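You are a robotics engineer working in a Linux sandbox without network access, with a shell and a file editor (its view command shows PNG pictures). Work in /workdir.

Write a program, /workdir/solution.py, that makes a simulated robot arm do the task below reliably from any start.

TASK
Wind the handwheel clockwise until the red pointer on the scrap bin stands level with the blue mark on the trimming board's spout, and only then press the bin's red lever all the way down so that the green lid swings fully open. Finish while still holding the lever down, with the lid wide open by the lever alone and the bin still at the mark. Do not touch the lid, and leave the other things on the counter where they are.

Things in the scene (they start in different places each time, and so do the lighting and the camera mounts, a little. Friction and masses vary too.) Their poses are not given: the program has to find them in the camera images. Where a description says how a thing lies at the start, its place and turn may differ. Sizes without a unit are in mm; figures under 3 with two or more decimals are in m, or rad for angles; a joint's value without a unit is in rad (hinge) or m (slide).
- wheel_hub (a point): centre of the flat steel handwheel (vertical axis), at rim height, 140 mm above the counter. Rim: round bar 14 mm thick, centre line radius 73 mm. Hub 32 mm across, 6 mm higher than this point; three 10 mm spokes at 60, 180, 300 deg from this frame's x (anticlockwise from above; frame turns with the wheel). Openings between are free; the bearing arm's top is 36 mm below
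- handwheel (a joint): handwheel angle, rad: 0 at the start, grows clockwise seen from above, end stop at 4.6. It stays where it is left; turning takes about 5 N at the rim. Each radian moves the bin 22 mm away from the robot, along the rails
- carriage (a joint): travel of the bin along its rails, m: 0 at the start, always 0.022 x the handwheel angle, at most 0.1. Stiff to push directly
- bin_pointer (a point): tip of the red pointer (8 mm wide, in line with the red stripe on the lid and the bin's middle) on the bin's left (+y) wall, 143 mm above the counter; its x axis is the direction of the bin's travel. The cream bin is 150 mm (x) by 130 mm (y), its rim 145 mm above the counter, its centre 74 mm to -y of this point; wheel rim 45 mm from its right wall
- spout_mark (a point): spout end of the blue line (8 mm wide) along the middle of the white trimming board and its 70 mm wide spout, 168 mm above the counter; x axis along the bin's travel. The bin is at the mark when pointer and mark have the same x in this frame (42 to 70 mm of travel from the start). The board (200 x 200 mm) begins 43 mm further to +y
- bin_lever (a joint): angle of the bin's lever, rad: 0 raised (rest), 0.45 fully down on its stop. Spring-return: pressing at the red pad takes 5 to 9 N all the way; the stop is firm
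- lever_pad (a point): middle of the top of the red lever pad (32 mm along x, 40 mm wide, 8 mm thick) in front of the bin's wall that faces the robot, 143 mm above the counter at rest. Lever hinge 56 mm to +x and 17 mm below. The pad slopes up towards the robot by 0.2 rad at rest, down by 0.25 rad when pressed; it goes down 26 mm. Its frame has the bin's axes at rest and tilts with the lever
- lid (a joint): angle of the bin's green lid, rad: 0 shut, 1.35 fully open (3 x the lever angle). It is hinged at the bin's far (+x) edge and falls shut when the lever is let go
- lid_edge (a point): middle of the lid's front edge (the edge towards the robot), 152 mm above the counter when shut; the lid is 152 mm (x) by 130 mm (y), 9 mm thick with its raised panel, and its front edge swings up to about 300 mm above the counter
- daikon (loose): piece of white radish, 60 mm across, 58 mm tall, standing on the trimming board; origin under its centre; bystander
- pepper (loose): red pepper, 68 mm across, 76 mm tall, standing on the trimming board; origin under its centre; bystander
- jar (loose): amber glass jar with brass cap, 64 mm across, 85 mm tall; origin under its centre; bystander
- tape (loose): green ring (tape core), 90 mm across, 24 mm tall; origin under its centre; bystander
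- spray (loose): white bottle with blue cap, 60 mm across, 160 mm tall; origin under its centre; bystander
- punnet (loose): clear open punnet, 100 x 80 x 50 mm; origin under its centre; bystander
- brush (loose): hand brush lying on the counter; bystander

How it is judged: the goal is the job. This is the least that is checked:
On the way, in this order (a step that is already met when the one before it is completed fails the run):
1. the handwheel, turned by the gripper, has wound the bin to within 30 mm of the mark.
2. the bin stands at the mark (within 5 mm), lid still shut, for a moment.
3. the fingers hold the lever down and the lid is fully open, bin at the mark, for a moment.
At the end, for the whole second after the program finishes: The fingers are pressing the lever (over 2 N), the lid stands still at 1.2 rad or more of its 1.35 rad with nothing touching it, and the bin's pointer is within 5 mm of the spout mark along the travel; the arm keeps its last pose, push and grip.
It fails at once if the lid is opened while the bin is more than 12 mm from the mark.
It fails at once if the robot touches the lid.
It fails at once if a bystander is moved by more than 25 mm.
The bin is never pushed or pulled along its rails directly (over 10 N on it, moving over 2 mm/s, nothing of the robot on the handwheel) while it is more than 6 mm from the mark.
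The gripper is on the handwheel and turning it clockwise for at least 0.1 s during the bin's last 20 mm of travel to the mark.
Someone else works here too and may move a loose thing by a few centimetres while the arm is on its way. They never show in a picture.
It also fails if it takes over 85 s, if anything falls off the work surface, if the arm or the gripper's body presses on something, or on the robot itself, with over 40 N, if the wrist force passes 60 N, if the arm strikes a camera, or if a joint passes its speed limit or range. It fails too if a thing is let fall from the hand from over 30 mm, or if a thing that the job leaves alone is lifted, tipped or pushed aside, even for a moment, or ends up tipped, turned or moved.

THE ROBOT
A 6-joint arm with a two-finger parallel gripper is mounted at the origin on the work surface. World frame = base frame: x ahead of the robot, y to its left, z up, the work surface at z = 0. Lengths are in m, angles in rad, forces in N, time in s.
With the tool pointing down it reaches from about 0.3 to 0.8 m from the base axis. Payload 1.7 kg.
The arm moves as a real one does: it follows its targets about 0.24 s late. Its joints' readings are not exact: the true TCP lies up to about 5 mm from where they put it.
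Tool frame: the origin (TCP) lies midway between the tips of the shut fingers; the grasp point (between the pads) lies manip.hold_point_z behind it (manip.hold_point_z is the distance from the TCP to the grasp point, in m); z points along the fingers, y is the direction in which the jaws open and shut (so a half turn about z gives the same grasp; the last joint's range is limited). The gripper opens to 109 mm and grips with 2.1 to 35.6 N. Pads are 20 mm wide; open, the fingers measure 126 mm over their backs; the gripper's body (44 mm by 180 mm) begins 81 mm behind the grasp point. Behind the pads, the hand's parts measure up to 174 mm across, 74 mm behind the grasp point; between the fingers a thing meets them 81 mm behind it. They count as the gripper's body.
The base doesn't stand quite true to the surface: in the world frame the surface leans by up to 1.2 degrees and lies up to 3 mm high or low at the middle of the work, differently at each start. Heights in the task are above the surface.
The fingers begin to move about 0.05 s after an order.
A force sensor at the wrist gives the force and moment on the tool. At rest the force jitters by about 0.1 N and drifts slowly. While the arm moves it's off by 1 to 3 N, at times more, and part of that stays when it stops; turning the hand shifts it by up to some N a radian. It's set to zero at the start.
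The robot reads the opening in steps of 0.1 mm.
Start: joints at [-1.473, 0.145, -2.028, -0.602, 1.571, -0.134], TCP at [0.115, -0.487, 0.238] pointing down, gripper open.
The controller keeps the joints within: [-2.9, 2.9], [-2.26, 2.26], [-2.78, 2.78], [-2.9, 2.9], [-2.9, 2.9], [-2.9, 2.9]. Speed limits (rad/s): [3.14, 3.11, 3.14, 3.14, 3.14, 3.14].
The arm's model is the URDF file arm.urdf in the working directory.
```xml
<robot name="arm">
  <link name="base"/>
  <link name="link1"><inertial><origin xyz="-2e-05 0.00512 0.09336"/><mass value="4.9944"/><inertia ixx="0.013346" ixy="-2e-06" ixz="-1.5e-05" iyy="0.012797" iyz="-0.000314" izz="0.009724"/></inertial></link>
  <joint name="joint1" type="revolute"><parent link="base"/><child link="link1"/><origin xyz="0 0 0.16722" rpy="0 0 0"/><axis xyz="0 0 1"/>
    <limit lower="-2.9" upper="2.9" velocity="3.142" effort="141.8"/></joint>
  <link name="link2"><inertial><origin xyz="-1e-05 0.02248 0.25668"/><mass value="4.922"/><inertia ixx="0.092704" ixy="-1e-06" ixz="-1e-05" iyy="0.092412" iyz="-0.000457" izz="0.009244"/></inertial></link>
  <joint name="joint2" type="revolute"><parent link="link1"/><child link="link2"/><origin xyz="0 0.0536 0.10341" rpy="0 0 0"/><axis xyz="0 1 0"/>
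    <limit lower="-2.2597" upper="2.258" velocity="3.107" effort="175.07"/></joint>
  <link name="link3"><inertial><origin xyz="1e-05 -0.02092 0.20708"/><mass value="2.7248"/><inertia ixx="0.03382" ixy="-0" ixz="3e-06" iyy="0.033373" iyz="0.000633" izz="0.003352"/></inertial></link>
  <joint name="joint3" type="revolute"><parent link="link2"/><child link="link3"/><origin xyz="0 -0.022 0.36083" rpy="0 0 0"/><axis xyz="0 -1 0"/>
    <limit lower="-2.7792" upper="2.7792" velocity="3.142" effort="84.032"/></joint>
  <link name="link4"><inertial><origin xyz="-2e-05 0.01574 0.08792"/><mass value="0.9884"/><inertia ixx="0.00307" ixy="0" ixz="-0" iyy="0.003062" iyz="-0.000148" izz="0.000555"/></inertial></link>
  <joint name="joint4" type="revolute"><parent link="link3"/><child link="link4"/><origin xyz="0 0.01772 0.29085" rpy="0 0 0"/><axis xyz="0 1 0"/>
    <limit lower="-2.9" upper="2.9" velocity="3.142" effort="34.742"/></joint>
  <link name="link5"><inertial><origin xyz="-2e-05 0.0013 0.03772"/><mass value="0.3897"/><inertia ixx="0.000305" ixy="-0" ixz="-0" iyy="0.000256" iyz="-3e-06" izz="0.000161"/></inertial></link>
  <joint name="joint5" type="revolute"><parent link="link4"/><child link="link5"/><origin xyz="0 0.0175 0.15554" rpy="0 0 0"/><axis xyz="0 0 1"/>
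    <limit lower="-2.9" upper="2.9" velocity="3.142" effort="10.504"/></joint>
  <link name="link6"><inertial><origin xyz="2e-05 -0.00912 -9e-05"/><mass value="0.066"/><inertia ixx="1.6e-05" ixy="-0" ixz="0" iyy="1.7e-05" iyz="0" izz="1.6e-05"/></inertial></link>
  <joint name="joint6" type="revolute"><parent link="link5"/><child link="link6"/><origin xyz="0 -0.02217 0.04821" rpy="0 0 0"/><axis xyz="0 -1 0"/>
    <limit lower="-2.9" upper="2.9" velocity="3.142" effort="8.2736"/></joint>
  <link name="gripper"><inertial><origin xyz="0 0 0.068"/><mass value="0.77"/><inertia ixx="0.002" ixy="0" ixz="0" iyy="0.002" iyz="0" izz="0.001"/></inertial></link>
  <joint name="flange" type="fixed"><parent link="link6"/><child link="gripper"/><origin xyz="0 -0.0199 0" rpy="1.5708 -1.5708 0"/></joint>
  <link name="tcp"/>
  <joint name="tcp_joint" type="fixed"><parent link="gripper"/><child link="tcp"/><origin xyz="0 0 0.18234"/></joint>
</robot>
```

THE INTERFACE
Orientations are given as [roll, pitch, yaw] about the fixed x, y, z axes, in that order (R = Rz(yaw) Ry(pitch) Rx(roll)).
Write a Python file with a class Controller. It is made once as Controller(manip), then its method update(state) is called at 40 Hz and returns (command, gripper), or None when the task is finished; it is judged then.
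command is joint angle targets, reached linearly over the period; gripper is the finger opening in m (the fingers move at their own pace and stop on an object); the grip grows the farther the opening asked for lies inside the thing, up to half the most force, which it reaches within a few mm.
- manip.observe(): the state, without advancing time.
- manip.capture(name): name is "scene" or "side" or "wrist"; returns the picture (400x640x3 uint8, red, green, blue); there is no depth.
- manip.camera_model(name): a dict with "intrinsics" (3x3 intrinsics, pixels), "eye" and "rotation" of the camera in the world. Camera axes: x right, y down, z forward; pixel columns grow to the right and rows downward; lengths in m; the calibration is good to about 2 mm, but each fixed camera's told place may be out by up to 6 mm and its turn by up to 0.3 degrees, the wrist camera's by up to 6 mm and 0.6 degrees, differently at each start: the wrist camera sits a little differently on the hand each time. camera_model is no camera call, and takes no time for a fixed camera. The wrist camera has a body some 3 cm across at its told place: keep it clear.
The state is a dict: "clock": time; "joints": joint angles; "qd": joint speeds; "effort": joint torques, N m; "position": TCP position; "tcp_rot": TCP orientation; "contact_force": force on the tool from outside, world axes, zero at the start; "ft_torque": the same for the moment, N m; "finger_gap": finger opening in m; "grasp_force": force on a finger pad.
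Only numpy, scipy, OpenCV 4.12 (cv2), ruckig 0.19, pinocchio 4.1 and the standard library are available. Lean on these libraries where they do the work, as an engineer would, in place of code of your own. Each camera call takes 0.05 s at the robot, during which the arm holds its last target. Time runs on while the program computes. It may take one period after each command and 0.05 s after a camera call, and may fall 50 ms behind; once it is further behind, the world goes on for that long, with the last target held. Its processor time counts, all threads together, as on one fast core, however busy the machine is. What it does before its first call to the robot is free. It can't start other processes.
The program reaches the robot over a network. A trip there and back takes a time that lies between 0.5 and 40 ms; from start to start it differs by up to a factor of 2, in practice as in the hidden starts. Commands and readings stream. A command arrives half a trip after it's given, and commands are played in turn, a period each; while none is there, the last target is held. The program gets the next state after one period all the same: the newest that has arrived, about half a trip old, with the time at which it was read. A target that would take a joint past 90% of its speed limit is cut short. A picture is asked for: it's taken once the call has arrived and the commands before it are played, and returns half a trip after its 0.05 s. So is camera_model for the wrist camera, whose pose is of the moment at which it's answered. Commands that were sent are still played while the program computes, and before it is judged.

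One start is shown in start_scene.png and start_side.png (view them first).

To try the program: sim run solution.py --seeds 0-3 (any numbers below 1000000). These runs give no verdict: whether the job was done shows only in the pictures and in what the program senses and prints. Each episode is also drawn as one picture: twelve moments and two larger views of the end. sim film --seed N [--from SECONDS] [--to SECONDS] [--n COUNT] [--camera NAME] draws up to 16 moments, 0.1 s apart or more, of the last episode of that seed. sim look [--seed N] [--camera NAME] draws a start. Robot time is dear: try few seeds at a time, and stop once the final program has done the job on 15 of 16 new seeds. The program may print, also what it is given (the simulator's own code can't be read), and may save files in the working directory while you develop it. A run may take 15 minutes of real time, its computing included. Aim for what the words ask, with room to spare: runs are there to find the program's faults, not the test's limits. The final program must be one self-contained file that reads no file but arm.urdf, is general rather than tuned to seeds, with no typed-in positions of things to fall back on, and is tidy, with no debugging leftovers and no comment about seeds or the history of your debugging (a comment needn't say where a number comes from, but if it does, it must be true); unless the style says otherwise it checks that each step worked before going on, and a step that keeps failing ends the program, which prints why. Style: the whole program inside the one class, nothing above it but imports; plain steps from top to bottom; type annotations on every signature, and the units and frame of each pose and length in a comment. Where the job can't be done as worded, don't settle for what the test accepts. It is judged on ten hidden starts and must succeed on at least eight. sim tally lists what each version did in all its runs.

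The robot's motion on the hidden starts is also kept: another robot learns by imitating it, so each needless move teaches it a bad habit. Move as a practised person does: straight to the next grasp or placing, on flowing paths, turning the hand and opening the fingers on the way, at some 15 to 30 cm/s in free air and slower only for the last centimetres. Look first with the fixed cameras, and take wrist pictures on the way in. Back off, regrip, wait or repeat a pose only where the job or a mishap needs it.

```bash
cd /workdir; ls -la; sim --help; cat arm.urdf | head -5; nproc
```

View /workdir/start_scene.png

View /workdir/start_side.png

```text
total 732
drwxr-xr-x  3 agent agent   4096 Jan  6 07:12 .
drwxr-xr-x 23 root  root    4096 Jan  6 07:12 ..
-rw-r--r--  1 agent agent   3046 Jan  1  1970 arm.urdf
drwxr-xr-x  2 agent agent   4096 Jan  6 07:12 pics
-rw-r--r--  1 agent agent 385391 Jan  1  1970 start_scene.png
-rw-r--r--  1 agent agent 342545 Jan  1  1970 start_side.png
usage: sim [-h] {run,look,film,tally} ...

positional arguments:
  {run,look,film,tally}

options:
  -h, --help            show this help message and exit
<robot name="arm">
  <link name="base"/>
  <link name="link1"><inertial><origin xyz="-2e-05 0.00512 0.09336"/><mass value="4.9944"/><inertia ixx="0.013346" ixy="-2e-06" ixz="-1.5e-05" iyy="0.012797" iyz="-0.000314" izz="0.009724"/></inertial></link>
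  <joint name="joint1" type="revolute"><parent link="base"/><child link="link1"/><origin xyz="0 0 0.16722" rpy="0 0 0"/><axis xyz="0 0 1"/>
    <limit lower="-2.9" upper="2.9" velocity="3.142" effort="141.8"/></joint>
4
```

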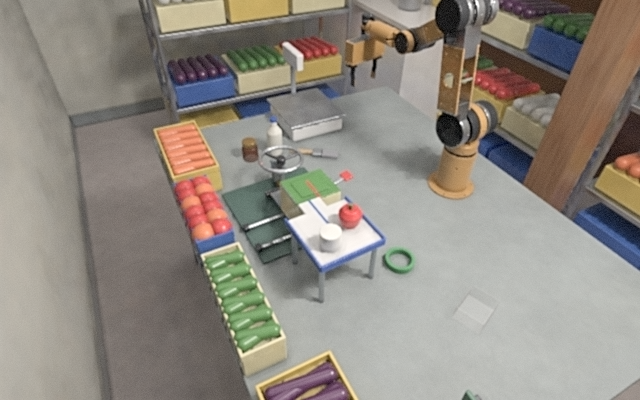

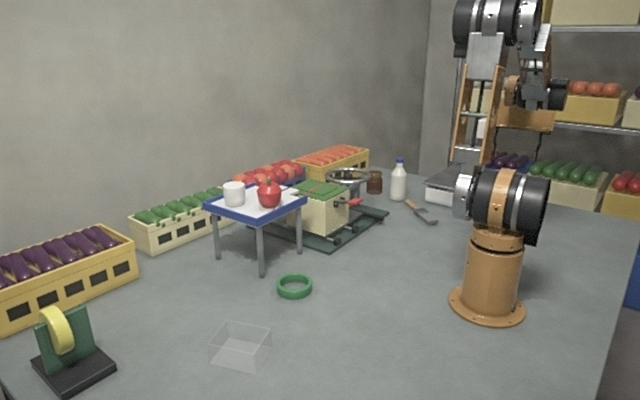

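```bash
cd /workdir; for c in run look film tally; do sim $c --help; done; ls pics; python3 -c "
import cv2
for n in ['scene','side']:
    im=cv2.imread(f'start_{n}.png');print(im.shape)
    c=im[110:310,200:420] if n=='scene' else im[130:300,190:430]
    cv2.imwrite(f'/tmp/z_{n}.png',cv2.resize(c,None,fx=5,fy=5,interpolation=cv2.INTER_CUBIC))
"
```

View /tmp/z_scene.png

View /tmp/z_side.png

```text
usage: sim run [-h] [--seeds SEEDS] [--film] program

positional arguments:
  program

options:
  -h, --help     show this help message and exit
  --seeds SEEDS
  --film
usage: sim look [-h] [--seed SEED] [--camera CAMERA]

options:
  -h, --help       show this help message and exit
  --seed SEED
  --camera CAMERA
usage: sim film [-h] [--seed SEED] [--from START] [--to STOP] [--n N]
                [--camera CAMERA]

options:
  -h, --help       show this help message and exit
  --seed SEED
  --from START
  --to STOP
  --n N
  --camera CAMERA
usage: sim tally [-h] [program]

positional arguments:
  program

options:
  -h, --help  show this help message and exit
(400, 640, 3)
(400, 640, 3)
```

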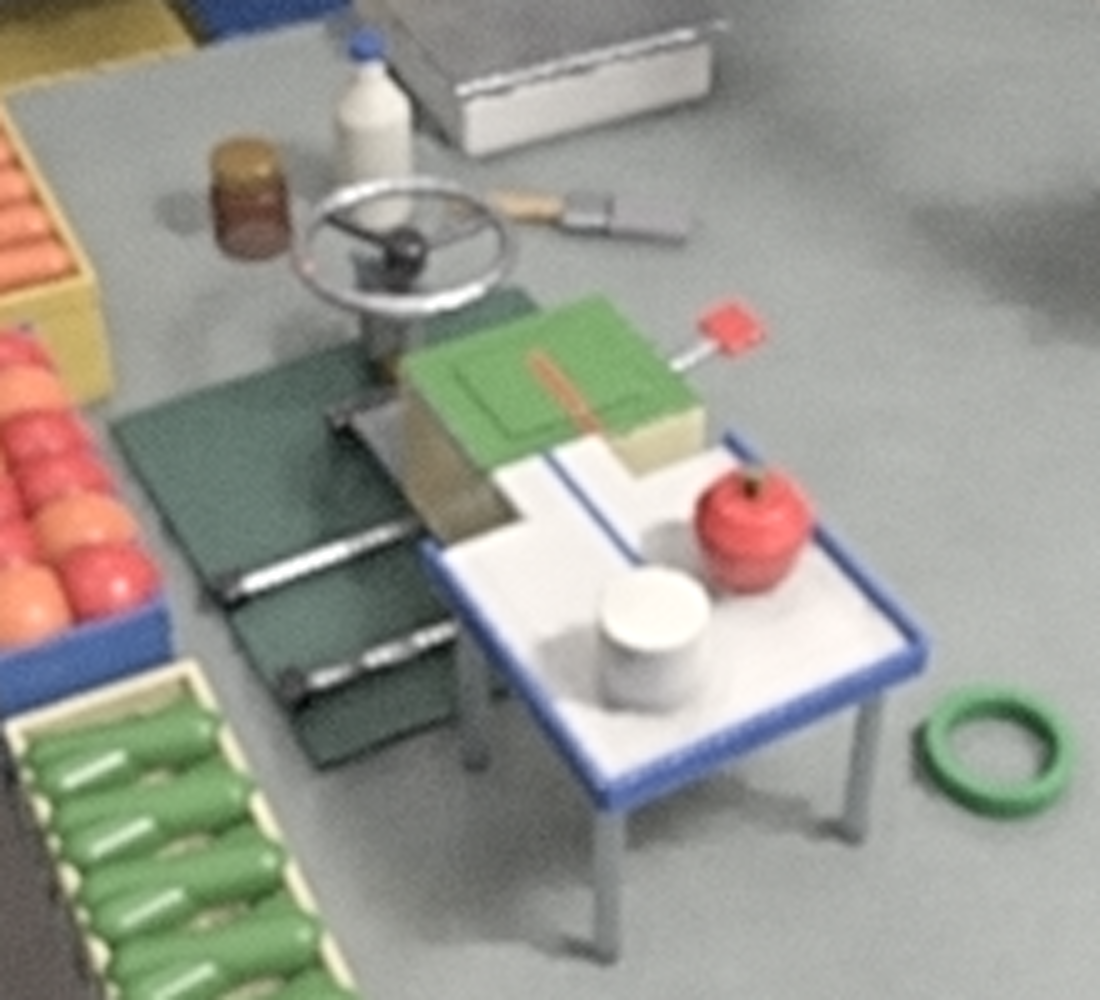

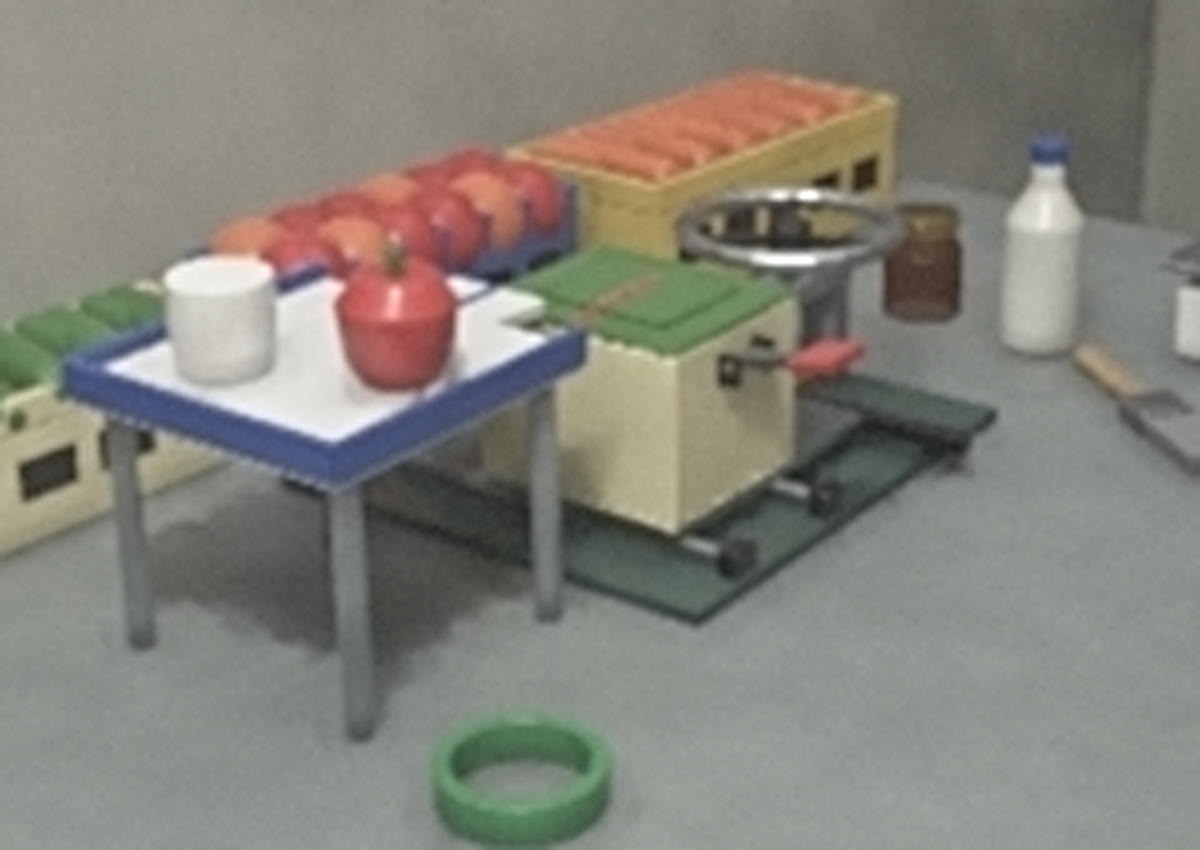

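```bash
cd /workdir; for s in 0 1 2 3 4 5 6 7; do sim look --seed $s --camera scene; done; sim look --seed 0 --camera wrist; ls pics
mkdir -p data
cat > probe.py <<'E'
import numpy as np, cv2, pickle, time
class Controller:
    def __init__(s,m):
        s.m=m
        print([a for a in dir(m) if not a.startswith('_')], m.hold_point_z)
        st=m.observe(); print(st)
        for n in ['scene','side','wrist']:
            print(n,m.camera_model(n))
    def update(s,st): return None
E
sim run probe.py --seeds 0
```

```text
picture: /workdir/pics/look_1.png
picture: /workdir/pics/look_2.png
picture: /workdir/pics/look_3.png
picture: /workdir/pics/look_4.png
picture: /workdir/pics/look_5.png
picture: /workdir/pics/look_6.png
picture: /workdir/pics/look_7.png
picture: /workdir/pics/look_8.png
picture: /workdir/pics/look_9.png
look_1.png
look_2.png
look_3.png
look_4.png
look_5.png
look_6.png
look_7.png
look_8.png
look_9.png
seed 0: ran (1.31 s)
  peaks (forces smoothed over 0.04 s; joint_speed as a share of its limit): {'wrist_N': 0.06, 'joint_speed': 0.0}
  printed:
    ['IKError', 'camera_model', 'capture', 'hold_point_z', 'observe'] 0.0115
    {'clock': 0.0, 'joints': array([-1.47300665,  0.14558938, -2.02910359, -0.60192486,  1.57080348,
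           -0.13402243]), 'qd': array([ 0.00040671, -0.00016475, -0.00056563, -0.00061148, -0.00091059,
            0.0001506 ]), 'effort': array([-6.85901900e-02, -2.40964387e+01,  1.30252499e+01, -3.17674147e+00,
           -5.09231658e-03,  1.34070622e-03]), 'position': array([ 0.11483718, -0.48617259,  0.23767091]), 'tcp_rot': array([-3.14132209e+00,  1.95315365e-03, -1.33898396e+00]), 'contact_force': array([0., 0., 0.]), 'ft_torque': array([-3.06280665e-05, -4.30946680e-04,  2.60684128e-04]), 'grasp_force': 0.0, 'finger_gap': 0.108744}
    scene {'intrinsics': array([[415.50064744,   0.        , 323.15629935],
           [  0.        , 415.50064744, 197.05412861],
           [  0.        ,   0.        ,   1.        ]]), 'eye': array([1.00619624, 0.83106863, 1.02841548]), 'rotation': array([-2.31601997, -0.01418466,  2.62815002])}
    side {'intrinsics': array([[437.29762368,   0.        , 321.00476141],
           [  0.        , 437.29762368, 199.13204617],
           [  0.        ,   0.        ,   1.        ]]), 'eye': array([-0.23553498,  0.8922433 ,  0.58686628]), 'rotation': array([-1.94320742, -0.0096855 , -2.45453006])}
    wrist {'intrinsics': array([[313.29165908,   0.        , 318.72469822],
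           [  0.        , 313.29165908, 199.5498468 ],
           [  0.        ,   0.        ,   1.        ]]), 'eye': array([ 0.12337611, -0.57090834,  0.39964972]), 'rotation': array([ 2.83870786e+00, -6.00238995e-04, -2.90886888e+00])}
1 run
```

```bash
cd /workdir; python3 -c "
import cv2,numpy as np
ims=[cv2.imread(f'pics/look_{i}.png') for i in range(1,10)]
print([i.shape for i in ims])
ims=[cv2.resize(i,(640,400)) for i in ims]
cv2.imwrite('/tmp/m.png',np.vstack([np.hstack(ims[i:i+3]) for i in (0,3,6)]))
"; ls pics
```

View /tmp/m.png

```text
[(400, 640, 3), (400, 640, 3), (400, 640, 3), (400, 640, 3), (400, 640, 3), (400, 640, 3), (400, 640, 3), (400, 640, 3), (400, 640, 3)]
look_1.png
look_2.png
look_3.png
look_4.png
look_5.png
look_6.png
look_7.png
look_8.png
look_9.png
```

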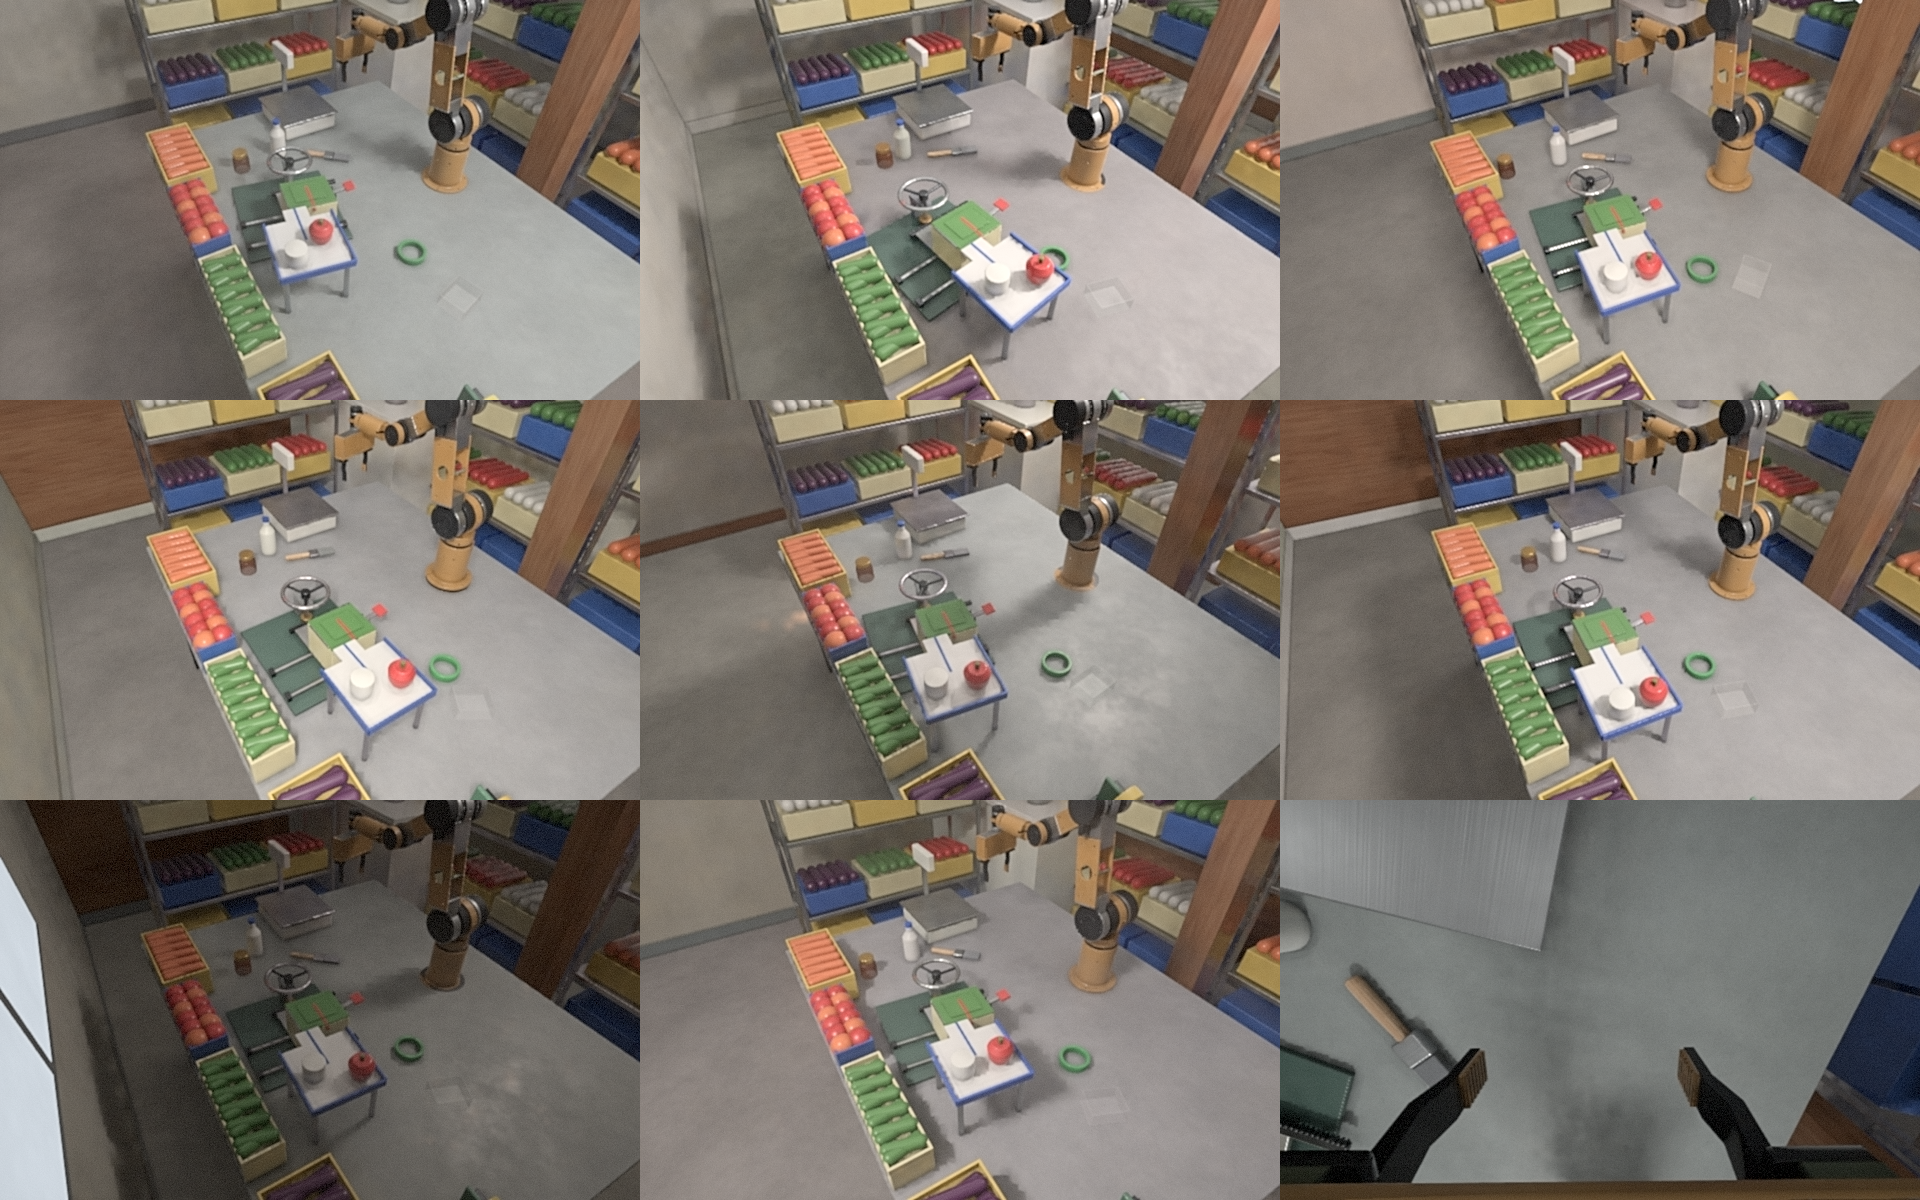

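```bash
cd /workdir; cat > probe.py <<'E'
import numpy as np, cv2, pickle, time, os
class Controller:
    def __init__(s,m):
        d={n:(m.capture(n),m.camera_model(n)) for n in ['scene','side','wrist']}
        d['st']=m.observe()
        k='%.4f'%d['scene'][1]['eye'][0]
        pickle.dump(d,open(f'/workdir/data/s_{k}.pk','wb')); print(k)
    def update(s,st): return None
E
sim run probe.py --seeds 0-7 | grep -A1 -E "printed|seed" | grep -v -E "peaks|printed|--"; ls data
cat > util.py <<'E'
import numpy as np, cv2, pickle, glob
from scipy.spatial.transform import Rotation as Rot
def R(c): return Rot.from_euler('xyz',c['rotation']).as_matrix()
def ortho(im,c,z,x0,x1,y0,y1,res):
    # rows: -x down ; cols: -y right
    xs=np.arange(x1,x0,-res); ys=np.arange(y1,y0,-res)
    X,Y=np.meshgrid(xs,ys,indexing='ij')
    P=(np.stack([X,Y,np.full_like(X,z)],-1)-c['eye'])@R(c)@c['intrinsics'].T
    return cv2.remap(im,(P[...,0]/P[...,2]).astype('f4'),(P[...,1]/P[...,2]).astype('f4'),cv2.INTER_CUBIC)
def back(c,uv,z):
    d=R(c)@np.linalg.solve(c['intrinsics'],[uv[0],uv[1],1]); return c['eye']+d*(z-c['eye'][2])/d[2]
E
python3 -c "
from util import *
o=[]
for f in sorted(glob.glob('data/s_*')):
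    d=pickle.load(open(f,'rb'))
    o.append(ortho(*d['scene'],0.15,0.25,0.8,-0.3,0.5,0.00125)[:,:,::-1])
    st=d['st'];c=d['wrist'][1];Rt=Rot.from_euler('xyz',st['tcp_rot']).as_matrix()
    print(f,Rt.T@(c['eye']-st['position']),Rot.from_matrix(Rt.T@R(c)).as_euler('xyz'),c['intrinsics'][0])
o.append(o[0]*0)
cv2.imwrite('/tmp/m.png',np.vstack([np.hstack(o[i:i+3]) for i in (0,3,6)]))
d=pickle.load(open('data/s_1.0062.pk','rb'))
c=d['scene'][1]
for z in (0,.08,.1,.2,.3): print(z,back(c,(288,92),z),back(c,(283,50),z),back(c,(335,115),z))
"
```

View /tmp/m.png

```text
seed 0: ran (1.48 s)
    1.0062
seed 1: ran (1.47 s)
    1.0247
seed 2: ran (1.5 s)
    1.0216
seed 3: ran (1.48 s)
    1.0043
seed 4: ran (1.48 s)
    1.0337
seed 5: ran (1.47 s)
    1.0125
seed 6: ran (1.49 s)
    1.0219
seed 7: ran (1.49 s)
    0.9908
s_0.9908.pk
s_1.0043.pk
s_1.0062.pk
s_1.0125.pk
s_1.0216.pk
s_1.0219.pk
s_1.0247.pk
s_1.0337.pk
data/s_0.9908.pk [ 0.08412151  0.0111167  -0.16216833] [-3.00892554e-01  8.77148201e-04  1.56987044e+00] [313.29165908   0.         318.72469822]
data/s_1.0043.pk [ 0.08412124  0.01111484 -0.16216311] [-3.00903643e-01  8.77264031e-04  1.56988221e+00] [313.29165908   0.         318.72469822]
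data/s_1.0062.pk [ 0.08411657  0.01112729 -0.16216589] [-3.00895820e-01  8.84443814e-04  1.56988253e+00] [313.29165908   0.         318.72469822]
data/s_1.0125.pk [ 0.0841155   0.01111012 -0.16215033] [-3.00929648e-01  8.66145619e-04  1.56984876e+00] [313.29165908   0.         318.72469822]
data/s_1.0216.pk [ 0.08411643  0.01111396 -0.16215022] [-3.00933996e-01  8.92721702e-04  1.56987606e+00] [313.29165908   0.         318.72469822]
data/s_1.0219.pk [ 0.08411822  0.0111175  -0.16214695] [-3.00935703e-01  8.82341278e-04  1.56987638e+00] [313.29165908   0.         318.72469822]
data/s_1.0247.pk [ 0.08412105  0.01111511 -0.16216612] [-3.00896516e-01  8.83921912e-04  1.56987549e+00] [313.29165908   0.         318.72469822]
data/s_1.0337.pk [ 0.08411765  0.01112587 -0.16216329] [-3.00915393e-01  9.00087137e-04  1.56989189e+00] [313.29165908   0.         318.72469822]
0 [ 0.21927613 -0.89379971  0.        ] [ 0.02559117 -1.36082171  0.        ] [ 0.12139096 -0.5962656   0.        ]
0.08 [ 0.28049031 -0.75962294  0.08      ] [ 0.10187202 -1.1903155   0.08      ] [ 0.19021958 -0.48523388  0.08      ]
0.1 [ 0.29579385 -0.72607874  0.1       ] [ 0.12094223 -1.14768895  0.1       ] [ 0.20742674 -0.45747595  0.1       ]
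0.2 [ 0.37231157 -0.55835778  0.2       ] [ 0.21629329 -0.93455618  0.2       ] [ 0.29346252 -0.3186863   0.2       ]
0.3 [ 0.4488293  -0.39063682  0.3       ] [ 0.31164436 -0.72142342  0.3       ] [ 0.3794983  -0.17989665  0.3       ]
```

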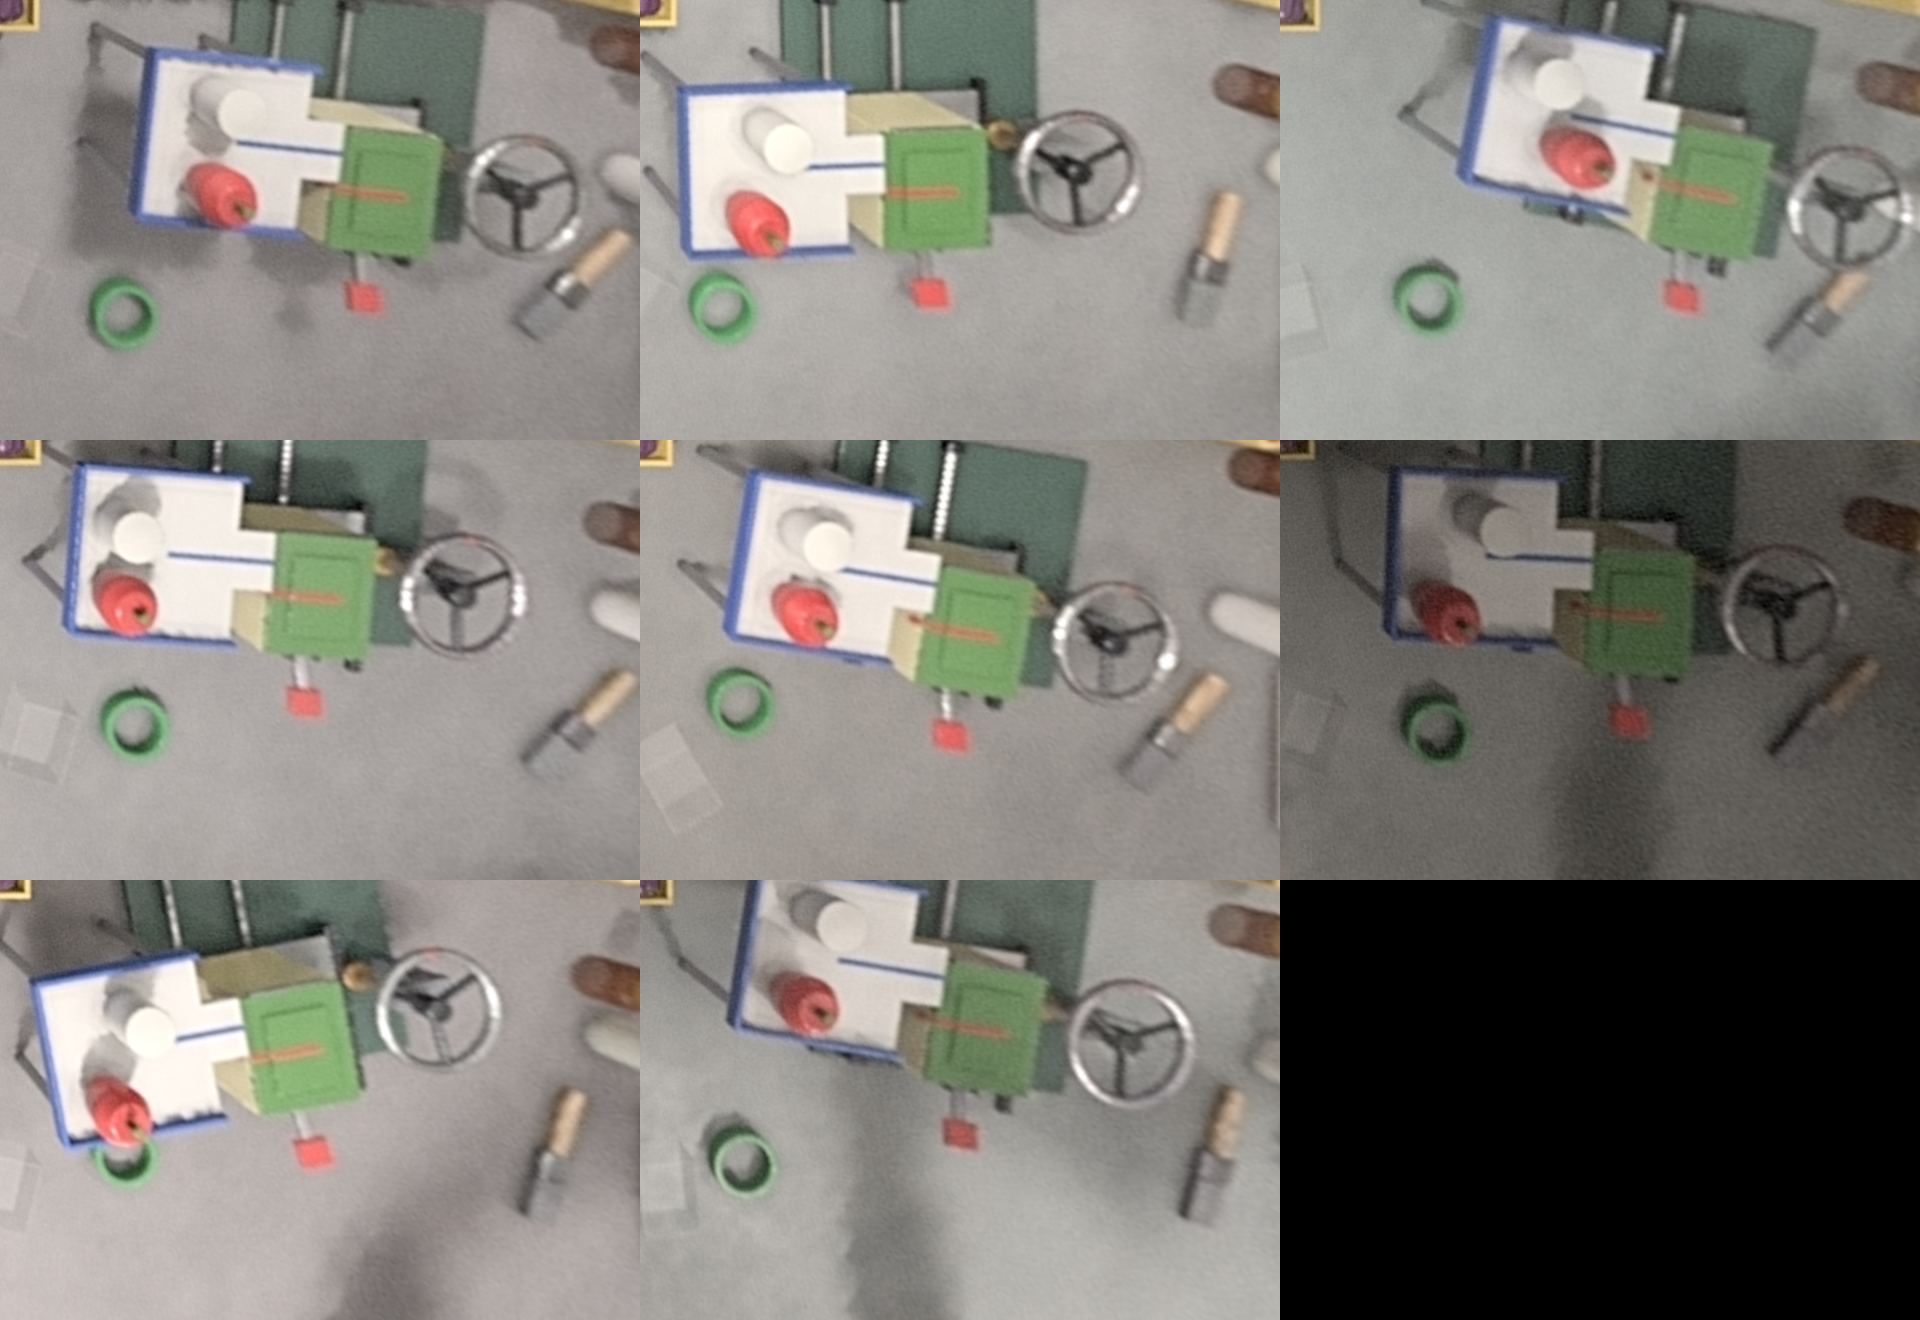

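```bash
cd /workdir; cat > probe2.py <<'E'
import numpy as np, cv2, pickle, pinocchio as pin, ruckig
from scipy.spatial.transform import Rotation as Rot
class Controller:
    def __init__(s,m):
        s.m=m; s.model=pin.buildModelFromUrdf('arm.urdf'); s.data=s.model.createData(); s.f=s.model.getFrameId('tcp')
        s.g=s.run(); s.log=[]; s.pics=[]
    def update(s,st):
        s.st=st; r=next(s.g,None)
        if r is not None: s.log.append((st,s.pose.copy(),s.q.copy()))
        return r
    def ik(s,p):
        T=pin.SE3(Rot.from_euler('xyz',[np.pi,-p[4],p[3]]).as_matrix(),p[:3].copy())
        for _ in range(4):
            pin.framesForwardKinematics(s.model,s.data,s.q)
            e=pin.log6(s.data.oMf[s.f].actInv(T)).vector
            s.q=s.q+np.linalg.solve(pin.computeFrameJacobian(s.model,s.data,s.q,s.f),e)
        s.pose=p; return s.q.copy(),0.0
    def move(s,p,v=.25):
        p=np.array(p,float);a=s.pose.copy();T=max(0.6,1.875*np.linalg.norm(p[:3]-a[:3])/v*0.8);n=int(T*40)
        for i in range(1,n+1):
            u=i/n; yield s.ik(a+(p-a)*(10*u**3-15*u**4+6*u**5))
    def hold(s,n):
        for _ in range(n): yield s.ik(s.pose)
    def snap(s,name,tag):
        a=s.m.observe(); im=s.m.capture(name); b=s.m.observe(); c=s.m.camera_model(name)
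        s.pics.append(dict(tag=tag,name=name,im=im,cam=c,a=a,b=b,c=s.m.observe()))
    def run(s):
        s.q=s.st['joints'].copy(); s.pose=np.r_[s.st['position'],s.st['tcp_rot'][2],0]
        s.snap('scene','start'); s.snap('wrist','start'); im,c=s.pics[0]['im'],s.pics[0]['cam']
        X,Y=np.meshgrid(np.arange(.3,.8,.002),np.arange(-.3,.4,.002))
        P=(np.stack([X,Y,X*0+.152],-1)-c['eye'])@Rot.from_euler('xyz',c['rotation']).as_matrix()@c['intrinsics'].T
        o=cv2.remap(cv2.GaussianBlur(im,(0,0),.8),(P[...,0]/P[...,2]).astype('f4'),(P[...,1]/P[...,2]).astype('f4'),1).astype('f4')
        g=((o[...,1]-np.maximum(o[...,0],o[...,2]))/(o[...,1]+5)>.13)&(o[...,0]>o[...,2])
        n,l,stt,_=cv2.connectedComponentsWithStats(g.astype('u1')); k=1+stt[1:,4].argmax()
        ce,sz,an=cv2.minAreaRect(np.c_[X[l==k],Y[l==k]].astype('f4')); yaw=np.radians((an+45)%90-45); print(ce,sz,yaw)
        W=lambda x,y,z,t=0:np.r_[np.array(ce)+np.array([[np.cos(yaw),-np.sin(yaw)],[np.sin(yaw),np.cos(yaw)]])@[x,y],z,yaw,t]
        yield from s.move(W(.06,-.2,.23)); s.snap('wrist','wheel_mov')
        yield from s.hold(24); s.snap('wrist','wheel'); s.snap('scene','wheel')
        yield from s.move(W(.06,-.2,.19)); yield from s.hold(20); s.snap('wrist','wheel_low')
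        yield from s.move(W(-.03,-.19,.23))
        for i,r in enumerate(s.move(W(-.135,0,.22,.25))):
            yield r
            if i==30: s.snap('wrist','fast')
        s.snap('wrist','pad_mov')
        yield from s.hold(24); s.snap('wrist','pad'); s.snap('side','pad'); s.snap('scene','pad')
        pickle.dump(dict(log=s.log,pics=s.pics,ce=ce,yaw=yaw),open('/workdir/data/p_%.4f.pk'%c['eye'][0],'wb'))
E
sim run probe2.py --seeds 0,1,6 || sim run probe2.py --seeds 0-1
```

```text
seed 0: ran (9.32 s)
  peaks (forces smoothed over 0.04 s; joint_speed as a share of its limit): {'wrist_N': 0.97, 'joint_speed': 0.27}
  printed:
    (0.5613183379173279, -0.04248806834220886) (0.13328880071640015, 0.15749505162239075) -0.20749606843383422
seed 1: ran (10.44 s)
  peaks (forces smoothed over 0.04 s; joint_speed as a share of its limit): {'wrist_N': 0.99, 'joint_speed': 0.31}
  printed:
    (0.5918041467666626, 0.12206608057022095) (0.14688971638679504, 0.13348141312599182) 0.1816489082768815
seed 6: ran (9.92 s)
  peaks (forces smoothed over 0.04 s; joint_speed as a share of its limit): {'wrist_N': 0.97, 'joint_speed': 0.27}
  printed:
    (0.582664966583252, 0.04430961608886719) (0.14035668969154358, 0.14919133484363556) -0.07130866818990718
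seed 0 drawn, picture: /workdir/pics/film_12_0.png
seed 1 drawn, picture: /workdir/pics/film_12_1.png
seed 6 drawn, picture: /workdir/pics/film_12_6.png
3 run
```

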